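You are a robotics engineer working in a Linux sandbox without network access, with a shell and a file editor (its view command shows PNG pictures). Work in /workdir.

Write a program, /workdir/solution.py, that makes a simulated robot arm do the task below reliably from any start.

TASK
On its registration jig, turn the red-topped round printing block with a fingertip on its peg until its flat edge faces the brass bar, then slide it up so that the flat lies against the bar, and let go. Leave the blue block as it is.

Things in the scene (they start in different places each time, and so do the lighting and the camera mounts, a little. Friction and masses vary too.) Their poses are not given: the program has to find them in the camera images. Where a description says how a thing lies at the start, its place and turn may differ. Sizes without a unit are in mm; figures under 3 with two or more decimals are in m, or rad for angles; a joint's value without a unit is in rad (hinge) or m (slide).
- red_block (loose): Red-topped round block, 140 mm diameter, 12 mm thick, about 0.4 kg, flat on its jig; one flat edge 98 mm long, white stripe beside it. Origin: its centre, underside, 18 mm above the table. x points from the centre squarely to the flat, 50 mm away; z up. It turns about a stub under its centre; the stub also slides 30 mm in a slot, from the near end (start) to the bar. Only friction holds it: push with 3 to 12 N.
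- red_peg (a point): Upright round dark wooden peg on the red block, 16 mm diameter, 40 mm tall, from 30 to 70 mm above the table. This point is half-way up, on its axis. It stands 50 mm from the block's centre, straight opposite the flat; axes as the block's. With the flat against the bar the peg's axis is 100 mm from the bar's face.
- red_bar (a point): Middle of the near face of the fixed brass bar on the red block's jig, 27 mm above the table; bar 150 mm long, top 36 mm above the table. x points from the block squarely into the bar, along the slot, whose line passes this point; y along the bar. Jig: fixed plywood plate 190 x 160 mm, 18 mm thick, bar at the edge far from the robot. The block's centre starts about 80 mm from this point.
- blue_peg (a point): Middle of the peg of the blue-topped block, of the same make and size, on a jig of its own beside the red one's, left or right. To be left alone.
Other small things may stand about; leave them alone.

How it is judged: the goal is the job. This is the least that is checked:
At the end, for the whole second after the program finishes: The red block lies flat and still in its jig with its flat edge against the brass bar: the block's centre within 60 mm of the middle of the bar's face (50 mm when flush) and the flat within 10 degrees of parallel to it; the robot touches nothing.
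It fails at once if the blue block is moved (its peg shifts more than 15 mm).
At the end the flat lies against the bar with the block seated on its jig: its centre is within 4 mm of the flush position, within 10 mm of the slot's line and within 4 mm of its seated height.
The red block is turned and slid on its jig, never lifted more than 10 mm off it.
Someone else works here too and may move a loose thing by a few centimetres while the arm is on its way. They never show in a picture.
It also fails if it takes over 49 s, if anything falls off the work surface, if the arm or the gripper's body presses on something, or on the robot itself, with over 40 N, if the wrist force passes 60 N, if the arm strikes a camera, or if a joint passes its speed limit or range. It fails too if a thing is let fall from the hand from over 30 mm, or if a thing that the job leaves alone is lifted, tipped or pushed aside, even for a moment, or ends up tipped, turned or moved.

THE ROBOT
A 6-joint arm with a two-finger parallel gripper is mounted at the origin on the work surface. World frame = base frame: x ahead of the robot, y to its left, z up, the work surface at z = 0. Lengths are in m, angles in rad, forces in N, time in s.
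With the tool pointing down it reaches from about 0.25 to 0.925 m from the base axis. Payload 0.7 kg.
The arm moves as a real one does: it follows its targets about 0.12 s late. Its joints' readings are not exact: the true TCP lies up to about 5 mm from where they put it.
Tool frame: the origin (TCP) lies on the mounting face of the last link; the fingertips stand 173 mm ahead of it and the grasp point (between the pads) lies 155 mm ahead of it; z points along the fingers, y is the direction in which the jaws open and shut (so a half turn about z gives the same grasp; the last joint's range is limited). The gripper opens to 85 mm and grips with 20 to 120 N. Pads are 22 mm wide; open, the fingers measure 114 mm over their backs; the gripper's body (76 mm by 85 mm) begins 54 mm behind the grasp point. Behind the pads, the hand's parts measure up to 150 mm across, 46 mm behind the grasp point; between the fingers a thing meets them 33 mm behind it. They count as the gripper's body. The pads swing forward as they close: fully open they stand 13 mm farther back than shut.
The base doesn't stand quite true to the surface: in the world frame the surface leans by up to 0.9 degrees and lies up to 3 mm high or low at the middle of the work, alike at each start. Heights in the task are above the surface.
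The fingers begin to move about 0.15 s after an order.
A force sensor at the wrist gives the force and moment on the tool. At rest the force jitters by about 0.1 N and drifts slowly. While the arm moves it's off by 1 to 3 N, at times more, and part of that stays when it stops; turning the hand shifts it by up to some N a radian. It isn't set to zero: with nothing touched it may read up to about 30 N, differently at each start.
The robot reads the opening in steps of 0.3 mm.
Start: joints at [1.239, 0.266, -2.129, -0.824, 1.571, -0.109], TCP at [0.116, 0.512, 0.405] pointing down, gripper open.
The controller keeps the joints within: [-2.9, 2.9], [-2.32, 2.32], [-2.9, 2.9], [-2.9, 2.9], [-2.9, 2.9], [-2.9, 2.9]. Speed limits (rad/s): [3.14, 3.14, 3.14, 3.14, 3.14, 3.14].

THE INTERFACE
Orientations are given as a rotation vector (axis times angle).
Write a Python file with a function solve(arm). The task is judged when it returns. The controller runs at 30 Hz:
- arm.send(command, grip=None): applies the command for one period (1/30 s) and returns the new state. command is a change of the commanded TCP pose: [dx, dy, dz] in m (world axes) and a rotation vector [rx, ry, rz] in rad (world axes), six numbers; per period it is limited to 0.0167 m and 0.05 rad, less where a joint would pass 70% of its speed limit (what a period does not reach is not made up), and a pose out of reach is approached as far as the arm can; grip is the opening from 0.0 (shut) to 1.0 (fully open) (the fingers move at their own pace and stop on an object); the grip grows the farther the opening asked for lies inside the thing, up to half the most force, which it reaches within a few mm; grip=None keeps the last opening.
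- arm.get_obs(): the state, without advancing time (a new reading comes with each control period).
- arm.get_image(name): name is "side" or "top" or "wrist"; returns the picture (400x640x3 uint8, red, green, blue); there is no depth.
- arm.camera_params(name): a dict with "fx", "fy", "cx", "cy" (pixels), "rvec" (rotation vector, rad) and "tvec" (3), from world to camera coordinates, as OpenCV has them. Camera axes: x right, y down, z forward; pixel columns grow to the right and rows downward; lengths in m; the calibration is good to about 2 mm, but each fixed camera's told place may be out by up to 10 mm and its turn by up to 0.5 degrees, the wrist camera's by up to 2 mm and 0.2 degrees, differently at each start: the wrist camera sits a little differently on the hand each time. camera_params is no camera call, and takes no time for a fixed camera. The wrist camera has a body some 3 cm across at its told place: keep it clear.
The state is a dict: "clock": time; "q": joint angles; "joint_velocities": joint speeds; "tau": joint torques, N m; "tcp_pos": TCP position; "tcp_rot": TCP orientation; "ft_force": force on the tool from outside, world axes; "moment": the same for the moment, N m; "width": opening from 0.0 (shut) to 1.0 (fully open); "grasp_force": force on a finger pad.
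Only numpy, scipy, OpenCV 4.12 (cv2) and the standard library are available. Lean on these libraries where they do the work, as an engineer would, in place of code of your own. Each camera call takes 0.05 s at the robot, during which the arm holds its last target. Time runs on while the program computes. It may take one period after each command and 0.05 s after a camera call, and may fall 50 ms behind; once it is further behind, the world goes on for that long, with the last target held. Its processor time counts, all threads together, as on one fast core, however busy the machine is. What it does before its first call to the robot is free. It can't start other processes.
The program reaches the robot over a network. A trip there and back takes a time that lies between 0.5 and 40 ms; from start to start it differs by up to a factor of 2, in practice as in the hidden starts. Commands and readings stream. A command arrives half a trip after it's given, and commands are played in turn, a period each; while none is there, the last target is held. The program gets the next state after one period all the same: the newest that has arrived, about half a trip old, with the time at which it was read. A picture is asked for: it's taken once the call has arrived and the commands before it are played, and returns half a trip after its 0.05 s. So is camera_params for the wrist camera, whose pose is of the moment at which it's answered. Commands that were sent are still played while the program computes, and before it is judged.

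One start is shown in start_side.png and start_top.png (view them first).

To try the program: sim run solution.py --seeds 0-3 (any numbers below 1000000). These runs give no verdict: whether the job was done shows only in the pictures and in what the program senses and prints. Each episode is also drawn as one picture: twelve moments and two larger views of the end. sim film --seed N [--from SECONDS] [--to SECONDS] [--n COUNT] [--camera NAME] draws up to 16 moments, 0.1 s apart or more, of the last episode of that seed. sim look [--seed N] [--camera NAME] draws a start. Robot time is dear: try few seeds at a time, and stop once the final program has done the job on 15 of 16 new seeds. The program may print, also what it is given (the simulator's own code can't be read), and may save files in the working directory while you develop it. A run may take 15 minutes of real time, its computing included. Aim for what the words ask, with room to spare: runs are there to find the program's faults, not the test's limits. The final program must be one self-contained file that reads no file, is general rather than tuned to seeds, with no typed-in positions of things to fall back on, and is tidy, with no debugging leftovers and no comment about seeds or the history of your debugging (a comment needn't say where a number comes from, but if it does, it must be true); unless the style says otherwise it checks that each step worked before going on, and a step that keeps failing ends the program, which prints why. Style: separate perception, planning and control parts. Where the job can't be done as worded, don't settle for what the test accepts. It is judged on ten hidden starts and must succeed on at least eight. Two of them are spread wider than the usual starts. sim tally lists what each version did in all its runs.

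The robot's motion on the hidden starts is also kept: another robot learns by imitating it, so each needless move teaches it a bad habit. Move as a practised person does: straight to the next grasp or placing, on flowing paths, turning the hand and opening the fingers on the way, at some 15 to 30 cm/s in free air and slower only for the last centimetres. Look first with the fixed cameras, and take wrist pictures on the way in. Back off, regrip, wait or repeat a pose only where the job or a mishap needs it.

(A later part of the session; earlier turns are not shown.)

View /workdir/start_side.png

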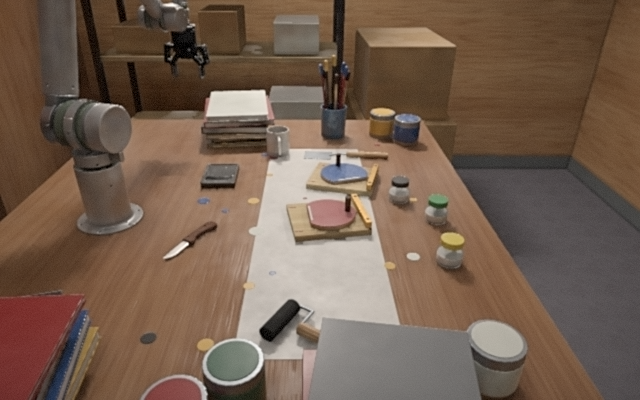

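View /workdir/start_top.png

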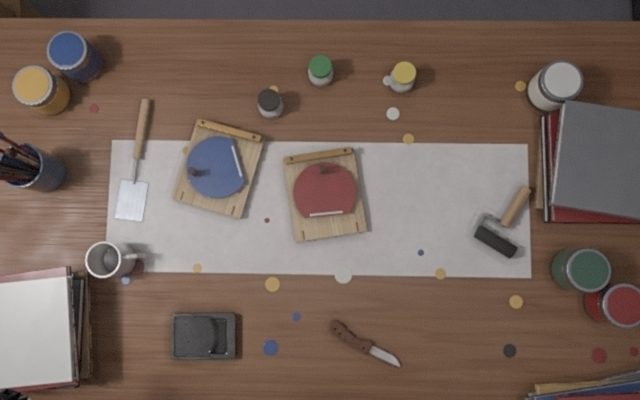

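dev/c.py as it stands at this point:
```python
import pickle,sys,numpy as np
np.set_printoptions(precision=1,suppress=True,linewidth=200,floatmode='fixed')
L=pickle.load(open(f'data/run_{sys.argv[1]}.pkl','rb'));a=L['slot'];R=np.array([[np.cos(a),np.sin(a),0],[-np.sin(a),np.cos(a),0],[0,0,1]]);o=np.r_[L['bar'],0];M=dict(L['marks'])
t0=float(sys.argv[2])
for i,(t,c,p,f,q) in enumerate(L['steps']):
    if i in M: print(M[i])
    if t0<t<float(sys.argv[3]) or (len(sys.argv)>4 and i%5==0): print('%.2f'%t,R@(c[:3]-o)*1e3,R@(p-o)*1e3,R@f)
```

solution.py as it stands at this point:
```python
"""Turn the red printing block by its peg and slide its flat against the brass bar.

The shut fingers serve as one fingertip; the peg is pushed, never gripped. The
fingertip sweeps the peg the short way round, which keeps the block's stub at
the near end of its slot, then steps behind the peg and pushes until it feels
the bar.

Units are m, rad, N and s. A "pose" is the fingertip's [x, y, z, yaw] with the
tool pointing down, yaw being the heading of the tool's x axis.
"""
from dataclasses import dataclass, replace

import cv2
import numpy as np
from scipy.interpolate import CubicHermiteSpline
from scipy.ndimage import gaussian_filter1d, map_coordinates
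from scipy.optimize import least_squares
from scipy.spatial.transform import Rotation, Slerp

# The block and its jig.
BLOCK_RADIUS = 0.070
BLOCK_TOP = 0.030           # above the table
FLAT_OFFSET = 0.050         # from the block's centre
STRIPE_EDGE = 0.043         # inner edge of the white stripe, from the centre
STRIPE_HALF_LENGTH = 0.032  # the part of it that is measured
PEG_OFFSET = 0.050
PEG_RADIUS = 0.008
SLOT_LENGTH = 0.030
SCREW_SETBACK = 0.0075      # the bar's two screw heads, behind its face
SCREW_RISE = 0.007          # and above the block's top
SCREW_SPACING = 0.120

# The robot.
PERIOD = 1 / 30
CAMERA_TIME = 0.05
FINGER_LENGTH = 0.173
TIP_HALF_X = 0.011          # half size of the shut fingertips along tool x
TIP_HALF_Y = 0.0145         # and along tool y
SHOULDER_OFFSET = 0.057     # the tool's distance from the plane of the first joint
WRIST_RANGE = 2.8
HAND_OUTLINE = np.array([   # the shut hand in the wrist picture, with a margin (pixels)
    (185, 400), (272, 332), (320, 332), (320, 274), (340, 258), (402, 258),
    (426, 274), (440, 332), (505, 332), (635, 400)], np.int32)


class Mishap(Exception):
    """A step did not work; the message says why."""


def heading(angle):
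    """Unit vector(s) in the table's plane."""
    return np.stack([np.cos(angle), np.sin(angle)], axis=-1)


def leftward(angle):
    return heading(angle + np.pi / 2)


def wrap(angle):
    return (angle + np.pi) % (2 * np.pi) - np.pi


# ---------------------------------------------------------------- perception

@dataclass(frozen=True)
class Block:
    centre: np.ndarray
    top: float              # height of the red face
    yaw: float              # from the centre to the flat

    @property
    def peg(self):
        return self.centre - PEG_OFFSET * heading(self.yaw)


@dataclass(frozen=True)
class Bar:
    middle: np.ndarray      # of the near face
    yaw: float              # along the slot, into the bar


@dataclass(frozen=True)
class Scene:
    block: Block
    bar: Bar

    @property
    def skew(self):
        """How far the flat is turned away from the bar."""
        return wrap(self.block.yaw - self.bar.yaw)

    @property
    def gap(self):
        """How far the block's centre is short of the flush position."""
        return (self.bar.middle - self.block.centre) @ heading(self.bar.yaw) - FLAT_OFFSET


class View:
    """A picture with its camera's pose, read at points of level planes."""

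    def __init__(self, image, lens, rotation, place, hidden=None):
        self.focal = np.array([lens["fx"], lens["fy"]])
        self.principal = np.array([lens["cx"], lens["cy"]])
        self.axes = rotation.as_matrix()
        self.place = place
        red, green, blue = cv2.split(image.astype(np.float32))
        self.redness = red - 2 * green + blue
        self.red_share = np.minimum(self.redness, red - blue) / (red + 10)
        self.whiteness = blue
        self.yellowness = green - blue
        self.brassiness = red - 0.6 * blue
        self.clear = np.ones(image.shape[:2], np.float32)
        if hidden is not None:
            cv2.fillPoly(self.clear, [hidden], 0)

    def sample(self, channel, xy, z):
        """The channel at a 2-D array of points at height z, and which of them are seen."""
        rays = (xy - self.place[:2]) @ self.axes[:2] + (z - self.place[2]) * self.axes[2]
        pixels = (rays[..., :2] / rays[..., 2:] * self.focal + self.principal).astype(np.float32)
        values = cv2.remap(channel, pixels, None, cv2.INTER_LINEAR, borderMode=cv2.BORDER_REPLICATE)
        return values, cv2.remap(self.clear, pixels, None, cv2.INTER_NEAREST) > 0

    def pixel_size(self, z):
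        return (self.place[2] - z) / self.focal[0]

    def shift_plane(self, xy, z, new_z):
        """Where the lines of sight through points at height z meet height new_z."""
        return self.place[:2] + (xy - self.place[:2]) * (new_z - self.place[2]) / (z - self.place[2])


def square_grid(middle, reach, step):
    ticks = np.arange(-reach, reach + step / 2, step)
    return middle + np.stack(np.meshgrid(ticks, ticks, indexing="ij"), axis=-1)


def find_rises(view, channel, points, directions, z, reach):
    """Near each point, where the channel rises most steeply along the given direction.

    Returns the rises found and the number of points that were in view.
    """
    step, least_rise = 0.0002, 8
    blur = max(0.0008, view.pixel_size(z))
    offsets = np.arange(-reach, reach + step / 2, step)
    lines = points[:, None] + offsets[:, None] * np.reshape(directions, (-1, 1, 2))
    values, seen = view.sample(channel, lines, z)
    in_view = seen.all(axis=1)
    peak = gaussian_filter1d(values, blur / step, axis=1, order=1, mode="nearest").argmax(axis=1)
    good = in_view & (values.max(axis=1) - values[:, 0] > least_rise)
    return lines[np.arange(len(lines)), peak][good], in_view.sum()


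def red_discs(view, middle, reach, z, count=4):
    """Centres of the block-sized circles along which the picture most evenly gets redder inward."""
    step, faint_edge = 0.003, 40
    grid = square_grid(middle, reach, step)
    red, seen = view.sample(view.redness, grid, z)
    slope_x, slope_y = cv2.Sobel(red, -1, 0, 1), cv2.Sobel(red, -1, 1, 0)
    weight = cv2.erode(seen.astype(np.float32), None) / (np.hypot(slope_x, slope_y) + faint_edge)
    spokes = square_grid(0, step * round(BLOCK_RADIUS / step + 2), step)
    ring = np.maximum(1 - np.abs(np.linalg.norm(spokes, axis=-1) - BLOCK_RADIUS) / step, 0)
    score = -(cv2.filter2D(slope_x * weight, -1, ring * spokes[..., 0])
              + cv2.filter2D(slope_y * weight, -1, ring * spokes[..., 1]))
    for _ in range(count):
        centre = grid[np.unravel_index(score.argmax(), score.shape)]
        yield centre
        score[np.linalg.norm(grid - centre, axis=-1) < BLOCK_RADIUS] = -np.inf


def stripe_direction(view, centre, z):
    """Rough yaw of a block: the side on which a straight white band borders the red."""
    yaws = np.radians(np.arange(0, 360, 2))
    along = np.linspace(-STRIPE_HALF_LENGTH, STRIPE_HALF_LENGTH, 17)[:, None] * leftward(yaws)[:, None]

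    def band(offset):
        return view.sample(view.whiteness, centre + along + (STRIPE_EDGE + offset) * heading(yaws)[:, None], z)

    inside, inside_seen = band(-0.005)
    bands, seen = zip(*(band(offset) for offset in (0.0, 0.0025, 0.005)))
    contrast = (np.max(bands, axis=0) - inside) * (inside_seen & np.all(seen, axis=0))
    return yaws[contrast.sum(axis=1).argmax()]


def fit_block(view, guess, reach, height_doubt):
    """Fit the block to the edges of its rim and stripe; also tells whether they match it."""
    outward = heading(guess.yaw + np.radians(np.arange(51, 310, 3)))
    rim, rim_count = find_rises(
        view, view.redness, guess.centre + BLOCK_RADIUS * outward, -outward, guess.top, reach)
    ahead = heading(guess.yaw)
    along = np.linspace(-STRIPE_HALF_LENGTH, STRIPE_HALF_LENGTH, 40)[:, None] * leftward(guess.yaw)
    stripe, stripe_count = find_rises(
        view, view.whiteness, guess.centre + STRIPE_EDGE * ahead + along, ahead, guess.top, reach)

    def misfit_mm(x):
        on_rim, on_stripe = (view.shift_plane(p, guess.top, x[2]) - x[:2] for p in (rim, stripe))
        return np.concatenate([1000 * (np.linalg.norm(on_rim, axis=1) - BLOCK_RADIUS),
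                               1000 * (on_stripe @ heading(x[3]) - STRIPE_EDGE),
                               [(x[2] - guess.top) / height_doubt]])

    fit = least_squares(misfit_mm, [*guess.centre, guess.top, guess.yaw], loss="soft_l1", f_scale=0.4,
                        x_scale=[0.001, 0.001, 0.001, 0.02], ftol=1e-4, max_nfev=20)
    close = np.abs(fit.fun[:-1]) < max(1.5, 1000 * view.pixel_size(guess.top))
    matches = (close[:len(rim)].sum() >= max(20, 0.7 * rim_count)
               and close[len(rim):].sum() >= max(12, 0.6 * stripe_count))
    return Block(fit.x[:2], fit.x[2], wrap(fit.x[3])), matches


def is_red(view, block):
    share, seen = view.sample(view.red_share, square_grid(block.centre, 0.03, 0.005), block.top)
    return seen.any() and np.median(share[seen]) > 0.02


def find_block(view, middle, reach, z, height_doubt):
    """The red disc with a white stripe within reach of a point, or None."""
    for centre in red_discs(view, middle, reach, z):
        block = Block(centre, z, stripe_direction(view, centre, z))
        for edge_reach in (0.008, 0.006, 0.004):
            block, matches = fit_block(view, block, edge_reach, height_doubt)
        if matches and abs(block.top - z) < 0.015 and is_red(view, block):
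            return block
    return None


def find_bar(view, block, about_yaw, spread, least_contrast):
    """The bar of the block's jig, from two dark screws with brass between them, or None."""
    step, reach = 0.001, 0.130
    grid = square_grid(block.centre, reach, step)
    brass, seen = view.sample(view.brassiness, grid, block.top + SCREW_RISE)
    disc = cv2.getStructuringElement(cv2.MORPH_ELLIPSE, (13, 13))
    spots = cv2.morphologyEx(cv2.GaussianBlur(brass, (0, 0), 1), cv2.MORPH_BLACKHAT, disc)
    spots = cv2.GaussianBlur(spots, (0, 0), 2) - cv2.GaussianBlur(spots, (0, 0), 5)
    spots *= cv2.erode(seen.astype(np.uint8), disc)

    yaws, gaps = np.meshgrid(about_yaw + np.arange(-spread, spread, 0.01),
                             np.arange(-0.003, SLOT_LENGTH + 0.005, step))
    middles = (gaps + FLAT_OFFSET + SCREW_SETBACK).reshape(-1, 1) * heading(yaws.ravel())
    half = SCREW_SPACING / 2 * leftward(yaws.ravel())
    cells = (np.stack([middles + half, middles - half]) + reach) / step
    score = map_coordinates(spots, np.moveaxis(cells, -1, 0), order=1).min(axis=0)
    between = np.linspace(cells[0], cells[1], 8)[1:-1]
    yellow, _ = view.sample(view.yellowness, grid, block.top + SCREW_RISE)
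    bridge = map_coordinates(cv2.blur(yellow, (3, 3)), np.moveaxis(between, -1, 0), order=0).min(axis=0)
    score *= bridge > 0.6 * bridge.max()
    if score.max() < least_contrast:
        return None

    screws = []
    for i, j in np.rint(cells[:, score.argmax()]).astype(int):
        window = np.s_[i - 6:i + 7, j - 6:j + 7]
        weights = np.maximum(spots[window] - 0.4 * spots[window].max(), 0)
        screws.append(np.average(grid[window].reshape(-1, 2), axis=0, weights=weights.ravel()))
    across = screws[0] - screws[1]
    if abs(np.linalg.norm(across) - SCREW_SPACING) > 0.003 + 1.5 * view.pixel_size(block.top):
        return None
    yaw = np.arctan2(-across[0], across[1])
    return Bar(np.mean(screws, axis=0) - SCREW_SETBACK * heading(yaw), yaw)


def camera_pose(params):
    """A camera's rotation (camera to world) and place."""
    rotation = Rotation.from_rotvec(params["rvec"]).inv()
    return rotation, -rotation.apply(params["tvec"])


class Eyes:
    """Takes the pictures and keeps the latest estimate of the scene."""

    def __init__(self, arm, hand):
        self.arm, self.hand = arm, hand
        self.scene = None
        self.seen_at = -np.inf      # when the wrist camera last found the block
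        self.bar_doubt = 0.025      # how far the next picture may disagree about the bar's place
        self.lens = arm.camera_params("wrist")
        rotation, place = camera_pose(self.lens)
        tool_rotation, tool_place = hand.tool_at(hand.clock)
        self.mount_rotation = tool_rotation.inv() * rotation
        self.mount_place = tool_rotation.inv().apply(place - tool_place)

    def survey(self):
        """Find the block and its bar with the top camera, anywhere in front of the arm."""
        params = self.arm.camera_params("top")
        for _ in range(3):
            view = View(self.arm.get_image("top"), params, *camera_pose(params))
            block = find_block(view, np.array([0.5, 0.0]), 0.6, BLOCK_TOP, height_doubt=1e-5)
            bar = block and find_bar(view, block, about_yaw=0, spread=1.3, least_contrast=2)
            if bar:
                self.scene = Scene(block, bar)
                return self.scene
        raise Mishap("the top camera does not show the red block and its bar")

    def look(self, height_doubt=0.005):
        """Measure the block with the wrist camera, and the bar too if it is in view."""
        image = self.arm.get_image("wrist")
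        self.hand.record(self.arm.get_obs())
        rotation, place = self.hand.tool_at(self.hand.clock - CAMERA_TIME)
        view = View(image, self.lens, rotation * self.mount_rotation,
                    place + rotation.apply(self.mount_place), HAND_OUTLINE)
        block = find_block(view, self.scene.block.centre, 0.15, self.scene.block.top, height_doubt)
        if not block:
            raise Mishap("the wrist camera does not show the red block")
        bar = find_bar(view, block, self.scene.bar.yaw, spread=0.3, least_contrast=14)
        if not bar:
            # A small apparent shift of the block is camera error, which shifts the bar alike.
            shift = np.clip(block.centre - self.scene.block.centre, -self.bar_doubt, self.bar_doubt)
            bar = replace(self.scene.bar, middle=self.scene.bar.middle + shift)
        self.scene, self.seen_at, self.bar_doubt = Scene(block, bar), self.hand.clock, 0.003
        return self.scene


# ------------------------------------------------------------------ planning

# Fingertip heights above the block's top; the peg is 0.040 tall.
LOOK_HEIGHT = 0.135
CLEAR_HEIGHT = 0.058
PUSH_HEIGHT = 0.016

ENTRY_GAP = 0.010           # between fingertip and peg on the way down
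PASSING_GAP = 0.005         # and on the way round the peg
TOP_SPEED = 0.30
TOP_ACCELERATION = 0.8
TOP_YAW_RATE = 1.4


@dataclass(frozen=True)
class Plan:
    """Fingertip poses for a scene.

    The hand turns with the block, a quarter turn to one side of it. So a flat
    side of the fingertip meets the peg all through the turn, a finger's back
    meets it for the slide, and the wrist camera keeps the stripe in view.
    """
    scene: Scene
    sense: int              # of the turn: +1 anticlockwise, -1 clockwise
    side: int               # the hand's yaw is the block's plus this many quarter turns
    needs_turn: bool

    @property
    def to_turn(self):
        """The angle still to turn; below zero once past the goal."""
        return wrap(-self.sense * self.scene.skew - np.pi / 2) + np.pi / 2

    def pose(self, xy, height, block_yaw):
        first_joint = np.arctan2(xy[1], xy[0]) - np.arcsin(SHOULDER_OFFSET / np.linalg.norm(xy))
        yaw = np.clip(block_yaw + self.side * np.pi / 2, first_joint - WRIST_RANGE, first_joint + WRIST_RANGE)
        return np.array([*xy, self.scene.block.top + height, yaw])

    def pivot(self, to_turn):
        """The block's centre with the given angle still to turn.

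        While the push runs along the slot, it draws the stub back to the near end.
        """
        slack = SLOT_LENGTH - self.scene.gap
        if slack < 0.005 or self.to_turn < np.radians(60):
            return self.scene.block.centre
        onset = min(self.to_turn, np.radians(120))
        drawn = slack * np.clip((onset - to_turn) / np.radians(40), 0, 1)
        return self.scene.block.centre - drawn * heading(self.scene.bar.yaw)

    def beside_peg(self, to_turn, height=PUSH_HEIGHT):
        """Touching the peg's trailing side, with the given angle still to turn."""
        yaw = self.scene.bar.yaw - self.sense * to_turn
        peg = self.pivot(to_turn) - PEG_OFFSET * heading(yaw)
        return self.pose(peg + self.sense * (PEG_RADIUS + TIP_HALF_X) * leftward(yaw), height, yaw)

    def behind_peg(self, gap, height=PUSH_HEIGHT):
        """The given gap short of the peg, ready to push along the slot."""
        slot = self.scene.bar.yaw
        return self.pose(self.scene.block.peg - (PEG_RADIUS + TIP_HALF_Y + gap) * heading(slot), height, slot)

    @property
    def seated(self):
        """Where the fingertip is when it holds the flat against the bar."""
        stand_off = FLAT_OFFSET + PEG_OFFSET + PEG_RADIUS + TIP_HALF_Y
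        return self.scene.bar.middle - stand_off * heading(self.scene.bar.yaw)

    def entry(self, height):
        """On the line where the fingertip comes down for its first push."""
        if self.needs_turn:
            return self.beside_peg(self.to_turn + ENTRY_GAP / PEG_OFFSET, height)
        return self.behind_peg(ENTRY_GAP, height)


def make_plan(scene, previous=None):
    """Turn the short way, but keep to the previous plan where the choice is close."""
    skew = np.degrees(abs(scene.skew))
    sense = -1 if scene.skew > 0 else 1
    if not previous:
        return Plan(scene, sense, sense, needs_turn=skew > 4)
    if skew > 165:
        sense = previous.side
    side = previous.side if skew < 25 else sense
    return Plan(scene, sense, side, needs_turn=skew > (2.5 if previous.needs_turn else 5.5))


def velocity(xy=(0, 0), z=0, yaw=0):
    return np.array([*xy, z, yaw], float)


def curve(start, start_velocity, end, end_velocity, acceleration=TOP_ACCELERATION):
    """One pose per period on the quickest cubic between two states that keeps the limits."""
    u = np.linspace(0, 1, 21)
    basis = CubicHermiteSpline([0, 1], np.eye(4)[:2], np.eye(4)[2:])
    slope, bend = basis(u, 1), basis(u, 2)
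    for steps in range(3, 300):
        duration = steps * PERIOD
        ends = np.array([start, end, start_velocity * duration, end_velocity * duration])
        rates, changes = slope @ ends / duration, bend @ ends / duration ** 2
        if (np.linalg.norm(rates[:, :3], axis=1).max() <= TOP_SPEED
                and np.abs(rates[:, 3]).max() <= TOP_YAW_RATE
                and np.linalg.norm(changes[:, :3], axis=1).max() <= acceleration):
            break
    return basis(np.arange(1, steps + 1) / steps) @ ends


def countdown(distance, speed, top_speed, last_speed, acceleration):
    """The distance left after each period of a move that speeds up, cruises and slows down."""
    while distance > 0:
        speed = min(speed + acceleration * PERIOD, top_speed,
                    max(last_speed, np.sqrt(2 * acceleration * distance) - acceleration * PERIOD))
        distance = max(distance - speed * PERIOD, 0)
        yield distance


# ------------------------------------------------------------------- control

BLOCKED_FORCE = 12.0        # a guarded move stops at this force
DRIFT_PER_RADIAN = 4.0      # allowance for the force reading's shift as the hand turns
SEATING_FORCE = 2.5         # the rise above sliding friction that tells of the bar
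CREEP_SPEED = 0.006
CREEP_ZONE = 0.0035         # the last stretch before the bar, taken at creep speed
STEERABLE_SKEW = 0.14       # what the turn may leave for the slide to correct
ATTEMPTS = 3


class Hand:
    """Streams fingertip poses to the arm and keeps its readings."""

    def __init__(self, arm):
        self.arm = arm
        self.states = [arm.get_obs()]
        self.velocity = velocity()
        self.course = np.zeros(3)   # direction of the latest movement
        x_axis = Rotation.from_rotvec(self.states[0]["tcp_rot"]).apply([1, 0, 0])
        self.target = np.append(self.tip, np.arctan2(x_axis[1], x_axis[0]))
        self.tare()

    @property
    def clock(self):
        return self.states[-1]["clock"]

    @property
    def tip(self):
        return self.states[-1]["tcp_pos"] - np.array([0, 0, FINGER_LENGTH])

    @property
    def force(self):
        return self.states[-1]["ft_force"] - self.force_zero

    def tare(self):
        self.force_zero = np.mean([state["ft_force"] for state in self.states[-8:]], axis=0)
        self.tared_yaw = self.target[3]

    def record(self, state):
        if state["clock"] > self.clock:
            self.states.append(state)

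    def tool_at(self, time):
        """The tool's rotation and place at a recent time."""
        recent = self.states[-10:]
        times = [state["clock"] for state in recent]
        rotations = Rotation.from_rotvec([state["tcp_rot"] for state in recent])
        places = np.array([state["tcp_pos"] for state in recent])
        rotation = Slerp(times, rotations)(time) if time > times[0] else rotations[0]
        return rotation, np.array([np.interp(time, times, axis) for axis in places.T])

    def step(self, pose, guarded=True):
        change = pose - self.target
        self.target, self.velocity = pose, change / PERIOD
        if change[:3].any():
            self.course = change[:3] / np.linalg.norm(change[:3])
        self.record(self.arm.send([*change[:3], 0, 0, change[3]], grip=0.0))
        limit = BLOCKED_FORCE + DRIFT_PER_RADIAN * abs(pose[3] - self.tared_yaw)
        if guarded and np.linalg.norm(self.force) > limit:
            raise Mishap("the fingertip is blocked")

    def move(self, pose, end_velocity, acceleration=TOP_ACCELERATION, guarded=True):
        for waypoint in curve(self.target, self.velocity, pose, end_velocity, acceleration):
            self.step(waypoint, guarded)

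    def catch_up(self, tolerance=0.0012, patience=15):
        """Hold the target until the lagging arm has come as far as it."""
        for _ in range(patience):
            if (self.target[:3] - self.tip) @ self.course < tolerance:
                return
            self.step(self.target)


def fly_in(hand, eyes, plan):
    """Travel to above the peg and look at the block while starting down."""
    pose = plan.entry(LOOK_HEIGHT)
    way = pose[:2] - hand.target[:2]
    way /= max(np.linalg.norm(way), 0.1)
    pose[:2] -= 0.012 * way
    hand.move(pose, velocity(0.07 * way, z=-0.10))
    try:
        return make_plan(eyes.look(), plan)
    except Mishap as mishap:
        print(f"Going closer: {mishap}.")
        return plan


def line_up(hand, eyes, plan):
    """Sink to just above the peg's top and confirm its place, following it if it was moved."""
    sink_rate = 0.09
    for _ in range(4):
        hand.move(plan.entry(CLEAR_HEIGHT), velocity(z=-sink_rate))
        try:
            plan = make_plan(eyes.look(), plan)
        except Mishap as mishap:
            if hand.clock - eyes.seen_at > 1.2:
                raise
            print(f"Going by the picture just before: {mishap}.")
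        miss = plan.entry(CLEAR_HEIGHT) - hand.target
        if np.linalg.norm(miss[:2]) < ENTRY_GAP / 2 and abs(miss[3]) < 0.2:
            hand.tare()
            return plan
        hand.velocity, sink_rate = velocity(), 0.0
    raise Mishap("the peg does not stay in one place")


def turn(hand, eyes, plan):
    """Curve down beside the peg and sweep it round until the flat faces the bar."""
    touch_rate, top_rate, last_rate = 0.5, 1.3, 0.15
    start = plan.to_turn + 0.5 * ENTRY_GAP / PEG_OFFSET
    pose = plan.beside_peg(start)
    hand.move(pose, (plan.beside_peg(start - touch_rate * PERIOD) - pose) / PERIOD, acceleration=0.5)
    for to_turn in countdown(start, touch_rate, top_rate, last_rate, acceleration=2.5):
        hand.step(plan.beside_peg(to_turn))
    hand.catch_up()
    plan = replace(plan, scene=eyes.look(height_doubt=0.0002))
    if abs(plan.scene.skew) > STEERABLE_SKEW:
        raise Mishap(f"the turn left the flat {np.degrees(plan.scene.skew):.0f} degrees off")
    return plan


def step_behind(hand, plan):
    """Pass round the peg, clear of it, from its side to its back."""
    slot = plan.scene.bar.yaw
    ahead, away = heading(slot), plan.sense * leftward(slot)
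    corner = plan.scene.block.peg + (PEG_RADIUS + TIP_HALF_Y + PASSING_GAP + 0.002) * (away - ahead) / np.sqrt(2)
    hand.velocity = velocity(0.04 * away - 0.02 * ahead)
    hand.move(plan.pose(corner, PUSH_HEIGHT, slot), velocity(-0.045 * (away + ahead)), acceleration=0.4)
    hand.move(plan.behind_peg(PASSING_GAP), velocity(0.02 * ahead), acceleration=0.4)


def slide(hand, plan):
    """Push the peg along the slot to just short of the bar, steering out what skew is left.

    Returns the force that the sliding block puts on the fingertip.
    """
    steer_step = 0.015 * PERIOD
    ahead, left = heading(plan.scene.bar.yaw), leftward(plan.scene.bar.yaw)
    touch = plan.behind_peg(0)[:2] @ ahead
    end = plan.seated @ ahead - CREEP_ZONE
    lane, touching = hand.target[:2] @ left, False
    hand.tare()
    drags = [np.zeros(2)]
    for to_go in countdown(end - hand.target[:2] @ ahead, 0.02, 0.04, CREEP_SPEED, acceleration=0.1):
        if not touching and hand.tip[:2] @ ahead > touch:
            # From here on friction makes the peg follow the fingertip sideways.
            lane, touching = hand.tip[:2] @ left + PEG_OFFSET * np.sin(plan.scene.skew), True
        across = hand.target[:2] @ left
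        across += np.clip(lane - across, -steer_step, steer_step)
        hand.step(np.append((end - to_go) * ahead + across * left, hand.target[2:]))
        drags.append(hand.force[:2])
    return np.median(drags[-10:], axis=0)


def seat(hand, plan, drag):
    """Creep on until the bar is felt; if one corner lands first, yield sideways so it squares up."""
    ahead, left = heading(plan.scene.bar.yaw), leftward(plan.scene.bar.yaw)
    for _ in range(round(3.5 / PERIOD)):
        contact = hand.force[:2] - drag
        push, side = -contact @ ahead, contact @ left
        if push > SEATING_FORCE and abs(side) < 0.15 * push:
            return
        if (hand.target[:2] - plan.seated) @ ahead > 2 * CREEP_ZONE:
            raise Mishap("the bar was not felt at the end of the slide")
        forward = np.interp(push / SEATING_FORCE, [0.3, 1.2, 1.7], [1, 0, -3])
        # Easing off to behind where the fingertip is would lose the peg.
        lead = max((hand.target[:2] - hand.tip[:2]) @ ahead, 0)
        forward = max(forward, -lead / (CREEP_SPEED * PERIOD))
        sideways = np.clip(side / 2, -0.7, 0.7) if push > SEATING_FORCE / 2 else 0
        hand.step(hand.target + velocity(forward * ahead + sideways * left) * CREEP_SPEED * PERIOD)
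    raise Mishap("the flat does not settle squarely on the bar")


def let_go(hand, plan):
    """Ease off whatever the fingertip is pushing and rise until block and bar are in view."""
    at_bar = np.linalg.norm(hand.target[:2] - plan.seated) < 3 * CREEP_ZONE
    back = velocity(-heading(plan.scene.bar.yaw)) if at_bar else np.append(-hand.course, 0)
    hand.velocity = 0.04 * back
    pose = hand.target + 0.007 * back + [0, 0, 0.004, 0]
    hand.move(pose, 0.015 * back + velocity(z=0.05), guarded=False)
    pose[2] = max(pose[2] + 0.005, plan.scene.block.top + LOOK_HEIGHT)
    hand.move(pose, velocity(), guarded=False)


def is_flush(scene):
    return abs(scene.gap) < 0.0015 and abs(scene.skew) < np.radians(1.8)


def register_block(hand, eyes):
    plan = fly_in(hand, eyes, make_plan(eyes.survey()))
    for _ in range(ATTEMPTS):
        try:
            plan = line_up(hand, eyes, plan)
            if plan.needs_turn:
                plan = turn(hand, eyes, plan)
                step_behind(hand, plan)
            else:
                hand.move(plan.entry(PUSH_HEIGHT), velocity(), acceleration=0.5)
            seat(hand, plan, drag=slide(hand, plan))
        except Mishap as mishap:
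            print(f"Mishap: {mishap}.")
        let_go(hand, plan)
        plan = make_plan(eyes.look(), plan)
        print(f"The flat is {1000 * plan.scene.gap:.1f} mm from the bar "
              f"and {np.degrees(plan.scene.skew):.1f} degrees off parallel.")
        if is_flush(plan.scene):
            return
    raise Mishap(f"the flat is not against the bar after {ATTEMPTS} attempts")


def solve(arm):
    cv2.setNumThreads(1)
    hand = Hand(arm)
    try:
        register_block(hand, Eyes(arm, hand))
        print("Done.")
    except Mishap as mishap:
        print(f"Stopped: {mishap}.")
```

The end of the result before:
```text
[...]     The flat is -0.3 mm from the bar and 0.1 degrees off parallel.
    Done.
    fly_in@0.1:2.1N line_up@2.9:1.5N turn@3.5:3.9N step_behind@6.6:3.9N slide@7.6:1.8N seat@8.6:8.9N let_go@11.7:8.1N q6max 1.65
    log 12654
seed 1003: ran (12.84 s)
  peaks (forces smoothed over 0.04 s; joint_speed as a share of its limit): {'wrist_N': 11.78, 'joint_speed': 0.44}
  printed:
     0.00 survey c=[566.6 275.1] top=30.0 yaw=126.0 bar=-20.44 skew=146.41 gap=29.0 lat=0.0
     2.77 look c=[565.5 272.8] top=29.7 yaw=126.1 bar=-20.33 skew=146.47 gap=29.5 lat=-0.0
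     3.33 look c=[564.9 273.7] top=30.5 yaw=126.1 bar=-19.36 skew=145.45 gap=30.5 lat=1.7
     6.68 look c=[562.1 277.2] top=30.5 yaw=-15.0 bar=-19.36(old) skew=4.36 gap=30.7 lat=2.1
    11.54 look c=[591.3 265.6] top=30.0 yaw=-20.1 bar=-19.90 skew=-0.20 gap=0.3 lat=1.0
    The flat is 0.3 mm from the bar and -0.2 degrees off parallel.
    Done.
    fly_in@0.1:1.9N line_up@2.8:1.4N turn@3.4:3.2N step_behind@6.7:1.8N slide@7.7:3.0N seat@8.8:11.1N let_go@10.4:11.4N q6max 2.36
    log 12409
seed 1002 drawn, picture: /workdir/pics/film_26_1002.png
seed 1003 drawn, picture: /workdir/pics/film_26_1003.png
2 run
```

```bash
cd /workdir; python3 dev/c.py 12654 7.6 11.9 | grep '^[0-9]' | awk 'NR%2==0'; echo; python3 dev/c.py 12409 9.2 10.6 | grep '^[0-9]' | awk 'NR%2==0'
```

```text
7.64 [-155.1    0.1   46.4] [-159.7   -0.5   46.8] [-0.4  0.2  0.5]
7.71 [-152.8    0.1   46.4] [-158.2   -0.1   46.8] [0.3 0.2 0.1]
7.78 [-150.1    0.1   46.4] [-155.7    0.1   47.2] [0.2 0.0 0.5]
7.84 [-147.4    0.1   46.4] [-152.9    0.3   47.6] [0.6 0.6 1.0]
7.91 [-144.8    0.5   46.4] [-150.2    0.5   48.0] [-0.8 -0.4  0.6]
7.97 [-142.1    1.5   46.4] [-147.4    0.7   48.4] [-0.8 -0.3  0.1]
8.04 [-139.4    2.0   46.4] [-144.4    1.0   48.9] [-0.2 -0.4  0.1]
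8.11 [-136.8    2.0   46.4] [-141.5    1.2   48.9] [-0.3 -0.5  0.6]
8.18 [-134.2    2.0   46.4] [-138.7    1.4   48.7] [-0.6 -0.3  0.7]
8.24 [-131.9    2.0   46.4] [-136.1    1.6   48.2] [-0.9 -0.2  1.0]
8.31 [-130.1    2.0   46.4] [-133.6    1.8   47.8] [-0.5 -0.3  0.8]
8.38 [-128.7    2.0   46.4] [-131.5    2.0   47.5] [-1.2  0.4  0.8]
8.44 [-127.7    2.0   46.4] [-129.9    2.1   47.3] [-0.7 -0.5  1.0]
8.51 [-127.1    2.0   46.4] [-128.6    2.2   47.1] [-0.8 -0.0  1.2]
8.57 [-126.7    2.0   46.4] [-127.7    2.3   47.0] [-0.2 -0.3  1.0]
8.64 [-126.3    2.0   46.4] [-127.1    2.3   47.0] [-0.5 -0.3  1.2]
8.71 [-125.9    2.0   46.4] [-126.7    2.4   46.9] [-0.6 -0.3  1.2]
8.78 [-125.5    2.0   46.4] [-126.3    2.4   46.9] [-0.6 -0.2  1.5]
8.84 [-125.1    2.0   46.4] [-125.9    2.4   46.9] [-0.7 -0.3  1.3]
8.91 [-124.7    2.0   46.4] [-125.5    2.4   46.9] [-0.7 -0.2  1.4]
8.97 [-124.3    2.0   46.4] [-125.1    2.5   46.9] [-0.6 -0.1  1.3]
9.04 [-123.9    2.0   46.4] [-124.7    2.5   46.9] [-0.7  0.0  1.2]
9.11 [-123.5    2.0   46.4] [-124.3    2.5   46.9] [-0.8 -0.2  1.3]
9.18 [-123.1    2.0   46.4] [-123.9    2.6   46.9] [-0.8 -0.3  1.2]
9.24 [-122.7    2.0   46.4] [-123.5    2.6   46.9] [-1.0 -0.3  1.2]
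9.31 [-122.3    2.0   46.4] [-123.1    2.6   46.9] [-0.6 -0.1  1.3]
9.38 [-121.9    2.0   46.4] [-122.7    2.7   46.9] [-0.6  0.1  1.3]
9.44 [-121.5    2.0   46.4] [-122.3    2.7   46.9] [-0.8 -0.0  1.2]
9.51 [-121.1    2.0   46.4] [-121.9    2.7   46.9] [-0.7 -0.2  1.2]
9.57 [-120.7    2.0   46.4] [-121.5    2.8   46.9] [-0.8 -0.5  1.3]
9.64 [-120.3    2.0   46.4] [-121.2    2.8   46.9] [-0.7 -0.1  1.2]
9.71 [-119.9    2.0   46.4] [-120.8    2.8   46.9] [-2.2 -0.9  2.4]
9.78 [-119.8    1.8   46.4] [-120.6    2.8   46.8] [-4.3 -2.1  4.8]
9.84 [-120.5    1.5   46.4] [-120.5    2.8   46.8] [-5.6 -2.5  6.0]
9.91 [-120.5    1.2   46.4] [-120.5    2.8   46.8] [-5.0 -2.4  4.9]
9.97 [-120.5    0.9   46.4] [-120.5    2.8   46.8] [-5.1 -1.7  5.2]
10.04 [-120.5    0.7   46.4] [-120.4    2.5   46.8] [-2.5 -0.6  2.9]
10.11 [-120.2    0.7   46.4] [-120.3    2.1   46.8] [-0.5  0.1  1.0]
10.18 [-119.8    0.7   46.4] [-120.2    1.8   46.8] [-0.5  0.1  0.4]
10.24 [-119.4    0.7   46.4] [-120.2    1.4   46.8] [-0.4  0.3  0.4]
10.31 [-119.0    0.7   46.4] [-120.0    1.2   46.8] [-0.6  0.1  0.1]
10.38 [-118.8    0.7   46.4] [-119.8    1.0   46.7] [-4.9  0.9  3.2]
10.44 [-119.7    0.9   46.4] [-119.7    1.0   46.6] [-6.6  0.9  5.5]
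10.51 [-119.7    1.1   46.4] [-119.7    1.0   46.6] [-6.7  0.8  5.5]
10.57 [-119.7    1.3   46.4] [-119.7    1.0   46.6] [-6.6  0.9  5.4]
10.64 [-119.7    1.5   46.4] [-119.7    1.0   46.6] [-6.6  1.0  5.5]
10.71 [-119.7    1.8   46.4] [-119.7    1.0   46.6] [-6.7  0.9  5.5]
10.78 [-119.7    2.0   46.4] [-119.7    1.0   46.6] [-6.7  1.0  5.4]
10.84 [-119.7    2.2   46.4] [-119.7    1.0   46.6] [-6.6  1.0  5.5]
10.91 [-119.7    2.4   46.4] [-119.7    1.0   46.6] [-6.5  0.9  5.5]
10.97 [-119.7    2.6   46.4] [-119.7    1.0   46.6] [-6.7  1.0  5.5]
11.04 [-119.7    2.9   46.4] [-119.7    1.0   46.6] [-6.6  1.1  5.4]
11.11 [-119.7    3.1   46.4] [-119.7    1.0   46.6] [-6.6  1.2  5.6]
11.18 [-119.7    3.4   46.4] [-119.7    1.0   46.6] [-6.5  1.3  5.6]
11.24 [-119.7    3.7   46.4] [-119.7    1.0   46.6] [-6.6  1.4  5.6]
11.31 [-119.7    4.0   46.4] [-119.7    1.1   46.6] [-6.7  1.4  5.4]
11.38 [-119.7    4.3   46.4] [-119.7    1.1   46.6] [-6.6  1.6  5.5]
11.44 [-119.7    4.5   46.4] [-119.7    1.1   46.6] [-6.7  1.8  5.5]
11.51 [-119.7    4.8   46.4] [-119.7    1.1   46.6] [-6.6  1.9  5.7]
11.57 [-119.7    5.1   46.4] [-119.7    1.1   46.6] [-6.5  2.0  5.5]
11.64 [-119.7    5.4   46.4] [-119.7    1.1   46.6] [-6.4  0.5  5.4]
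11.71 [-122.9    5.4   47.0] [-119.7    1.2   46.6] [-6.1 -1.3  5.1]
11.78 [-125.9    5.4   48.9] [-119.7    1.3   46.6] [-5.7 -2.1  5.1]
11.84 [-127.5    5.4   52.2] [-120.7    1.4   46.4] [ 0.6  0.1 -0.1]

9.25 [-123.8    3.5   46.5] [-124.5    3.6   47.1] [-0.7  0.5  0.9]
9.32 [-123.4    3.5   46.5] [-124.1    3.6   47.1] [-0.6  0.4  0.9]
9.38 [-123.0    3.5   46.5] [-123.7    3.6   47.1] [-0.8  0.6  1.1]
9.45 [-122.6    3.5   46.5] [-123.3    3.6   47.1] [-0.6  0.3  1.1]
9.52 [-122.2    3.5   46.5] [-122.9    3.6   47.1] [-0.9  0.3  1.0]
9.58 [-121.8    3.5   46.5] [-122.5    3.6   47.1] [-0.7  0.3  0.9]
9.65 [-121.4    3.5   46.5] [-122.1    3.6   47.1] [-0.6  0.2  1.0]
9.72 [-121.0    3.5   46.5] [-121.7    3.6   47.1] [-0.7  0.3  0.7]
9.78 [-120.6    3.5   46.5] [-121.4    3.6   47.0] [-2.7 -0.5  2.5]
9.85 [-120.5    3.3   46.5] [-121.2    3.6   47.0] [-4.3 -1.3  4.3]
9.92 [-121.2    3.0   46.5] [-121.1    3.5   47.0] [-5.2 -1.7  4.8]
9.98 [-121.1    2.8   46.5] [-121.1    3.5   47.0] [-5.3 -1.5  4.9]
10.05 [-121.1    2.5   46.5] [-121.1    3.5   47.0] [-5.3 -1.5  5.0]
10.12 [-121.1    2.2   46.5] [-121.1    3.5   47.0] [-5.2 -1.6  5.2]
10.18 [-121.1    1.9   46.5] [-121.1    3.5   47.0] [-5.8 -1.4  5.2]
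10.25 [-121.1    1.6   46.5] [-120.9    3.3   47.0] [-6.8 -1.8  5.9]
10.32 [-121.1    1.4   46.5] [-120.8    3.2   47.0] [-8.0 -1.4  6.1]
10.38 [-121.1    1.1   46.5] [-120.8    3.2   47.0] [-8.7 -1.0  6.3]
10.45 [-122.6    0.9   46.7] [-120.8    3.2   47.0] [-9.4 -1.0  6.4]
10.52 [-125.9    0.9   47.9] [-120.9    3.1   47.0] [-6.5  1.6  6.0]
10.58 [-128.1    0.9   50.5] [-121.5    2.4   46.6] [ 0.8  0.4 -0.4]
```

```bash
cd /workdir; python3 - <<'E'
s=open('solution.py').read()
def rep(a,b):
    global s
    assert s.count(a)==1,a
    s=s.replace(a,b)
rep("    for _ in range(round(3.5 / PERIOD)):\n","    yielded = 0.0\n    for _ in range(round(3.5 / PERIOD)):\n")
rep('''        if push > SEATING_FORCE and abs(side) < 0.15 * push:
''','''        other_corner_landed = abs(yielded) > 0.0003 and side * yielded < 0
        if push > SEATING_FORCE and (abs(side) < 0.2 * push or other_corner_landed):
''')
rep('''        hand.step(hand.target + velocity(forward''','''        yielded += sideways * CREEP_SPEED * PERIOD
        hand.step(hand.target + velocity(forward''')
open('solution.py','w').write(s)
E
sed -n '/^def seat/,/^def let_go/p' solution.py; md5sum solution.py; sim run solution.py --seeds 2000-2007 | grep -v 'printed:\|drawn'
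```

```text
def seat(hand, plan, drag):
    """Creep on until the bar is felt; if one corner lands first, yield sideways so it squares up."""
    ahead, left = heading(plan.scene.bar.yaw), leftward(plan.scene.bar.yaw)
    yielded = 0.0
    for _ in range(round(3.5 / PERIOD)):
        contact = hand.force[:2] - drag
        push, side = -contact @ ahead, contact @ left
        other_corner_landed = abs(yielded) > 0.0003 and side * yielded < 0
        if push > SEATING_FORCE and (abs(side) < 0.2 * push or other_corner_landed):
            return
        if (hand.target[:2] - plan.seated) @ ahead > 2 * CREEP_ZONE:
            raise Mishap("the bar was not felt at the end of the slide")
        forward = np.interp(push / SEATING_FORCE, [0.3, 1.2, 1.7], [1, 0, -3])
        # Easing off to behind where the fingertip is would lose the peg.
        lead = max((hand.target[:2] - hand.tip[:2]) @ ahead, 0)
        forward = max(forward, -lead / (CREEP_SPEED * PERIOD))
        sideways = np.clip(side / 2, -0.7, 0.7) if push > SEATING_FORCE / 2 else 0
        yielded += sideways * CREEP_SPEED * PERIOD
        hand.step(hand.target + velocity(forward * ahead + sideways * left) * CREEP_SPEED * PERIOD)
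    raise Mishap("the flat does not settle squarely on the bar")


def let_go(hand, plan):
9c68ee2cf4b049dd7d82ce2d8f539f68  solution.py
seed 2000: ran (13.43 s)
  peaks (forces smoothed over 0.04 s; joint_speed as a share of its limit): {'wrist_N': 5.0, 'joint_speed': 0.44}
    The flat is -0.1 mm from the bar and -0.3 degrees off parallel.
    Done.
seed 2001: ran (11.69 s)
  peaks (forces smoothed over 0.04 s; joint_speed as a share of its limit): {'wrist_N': 6.07, 'joint_speed': 0.44}
    The flat is -0.4 mm from the bar and -0.2 degrees off parallel.
    Done.
seed 2002: ran (11.12 s, 0.06 s of it while the program computed)
  peaks (forces smoothed over 0.04 s; joint_speed as a share of its limit): {'wrist_N': 7.97, 'joint_speed': 0.42}
    The flat is -0.3 mm from the bar and -0.2 degrees off parallel.
    Done.
seed 2003: ran (13.47 s)
  peaks (forces smoothed over 0.04 s; joint_speed as a share of its limit): {'wrist_N': 7.97, 'joint_speed': 0.44}
    The flat is -0.2 mm from the bar and -0.2 degrees off parallel.
    Done.
seed 2004: ran (15.27 s)
  peaks (forces smoothed over 0.04 s; joint_speed as a share of its limit): {'wrist_N': 10.04, 'joint_speed': 0.41}
    The flat is 0.1 mm from the bar and -0.0 degrees off parallel.
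    Done.
seed 2005: ran (11.46 s, 0.12 s of it while the program computed)
  peaks (forces smoothed over 0.04 s; joint_speed as a share of its limit): {'wrist_N': 4.96, 'joint_speed': 0.43}
    The flat is -0.2 mm from the bar and -0.2 degrees off parallel.
    Done.
seed 2006: ran (13.62 s, 0.06 s of it while the program computed)
  peaks (forces smoothed over 0.04 s; joint_speed as a share of its limit): {'wrist_N': 9.09, 'joint_speed': 0.4}
    The flat is -0.5 mm from the bar and -0.4 degrees off parallel.
    Done.
seed 2007: ran (11.67 s, 0.11 s of it while the program computed)
  peaks (forces smoothed over 0.04 s; joint_speed as a share of its limit): {'wrist_N': 6.09, 'joint_speed': 0.3}
    The flat is -0.1 mm from the bar and 0.0 degrees off parallel.
    Done.
8 run
```

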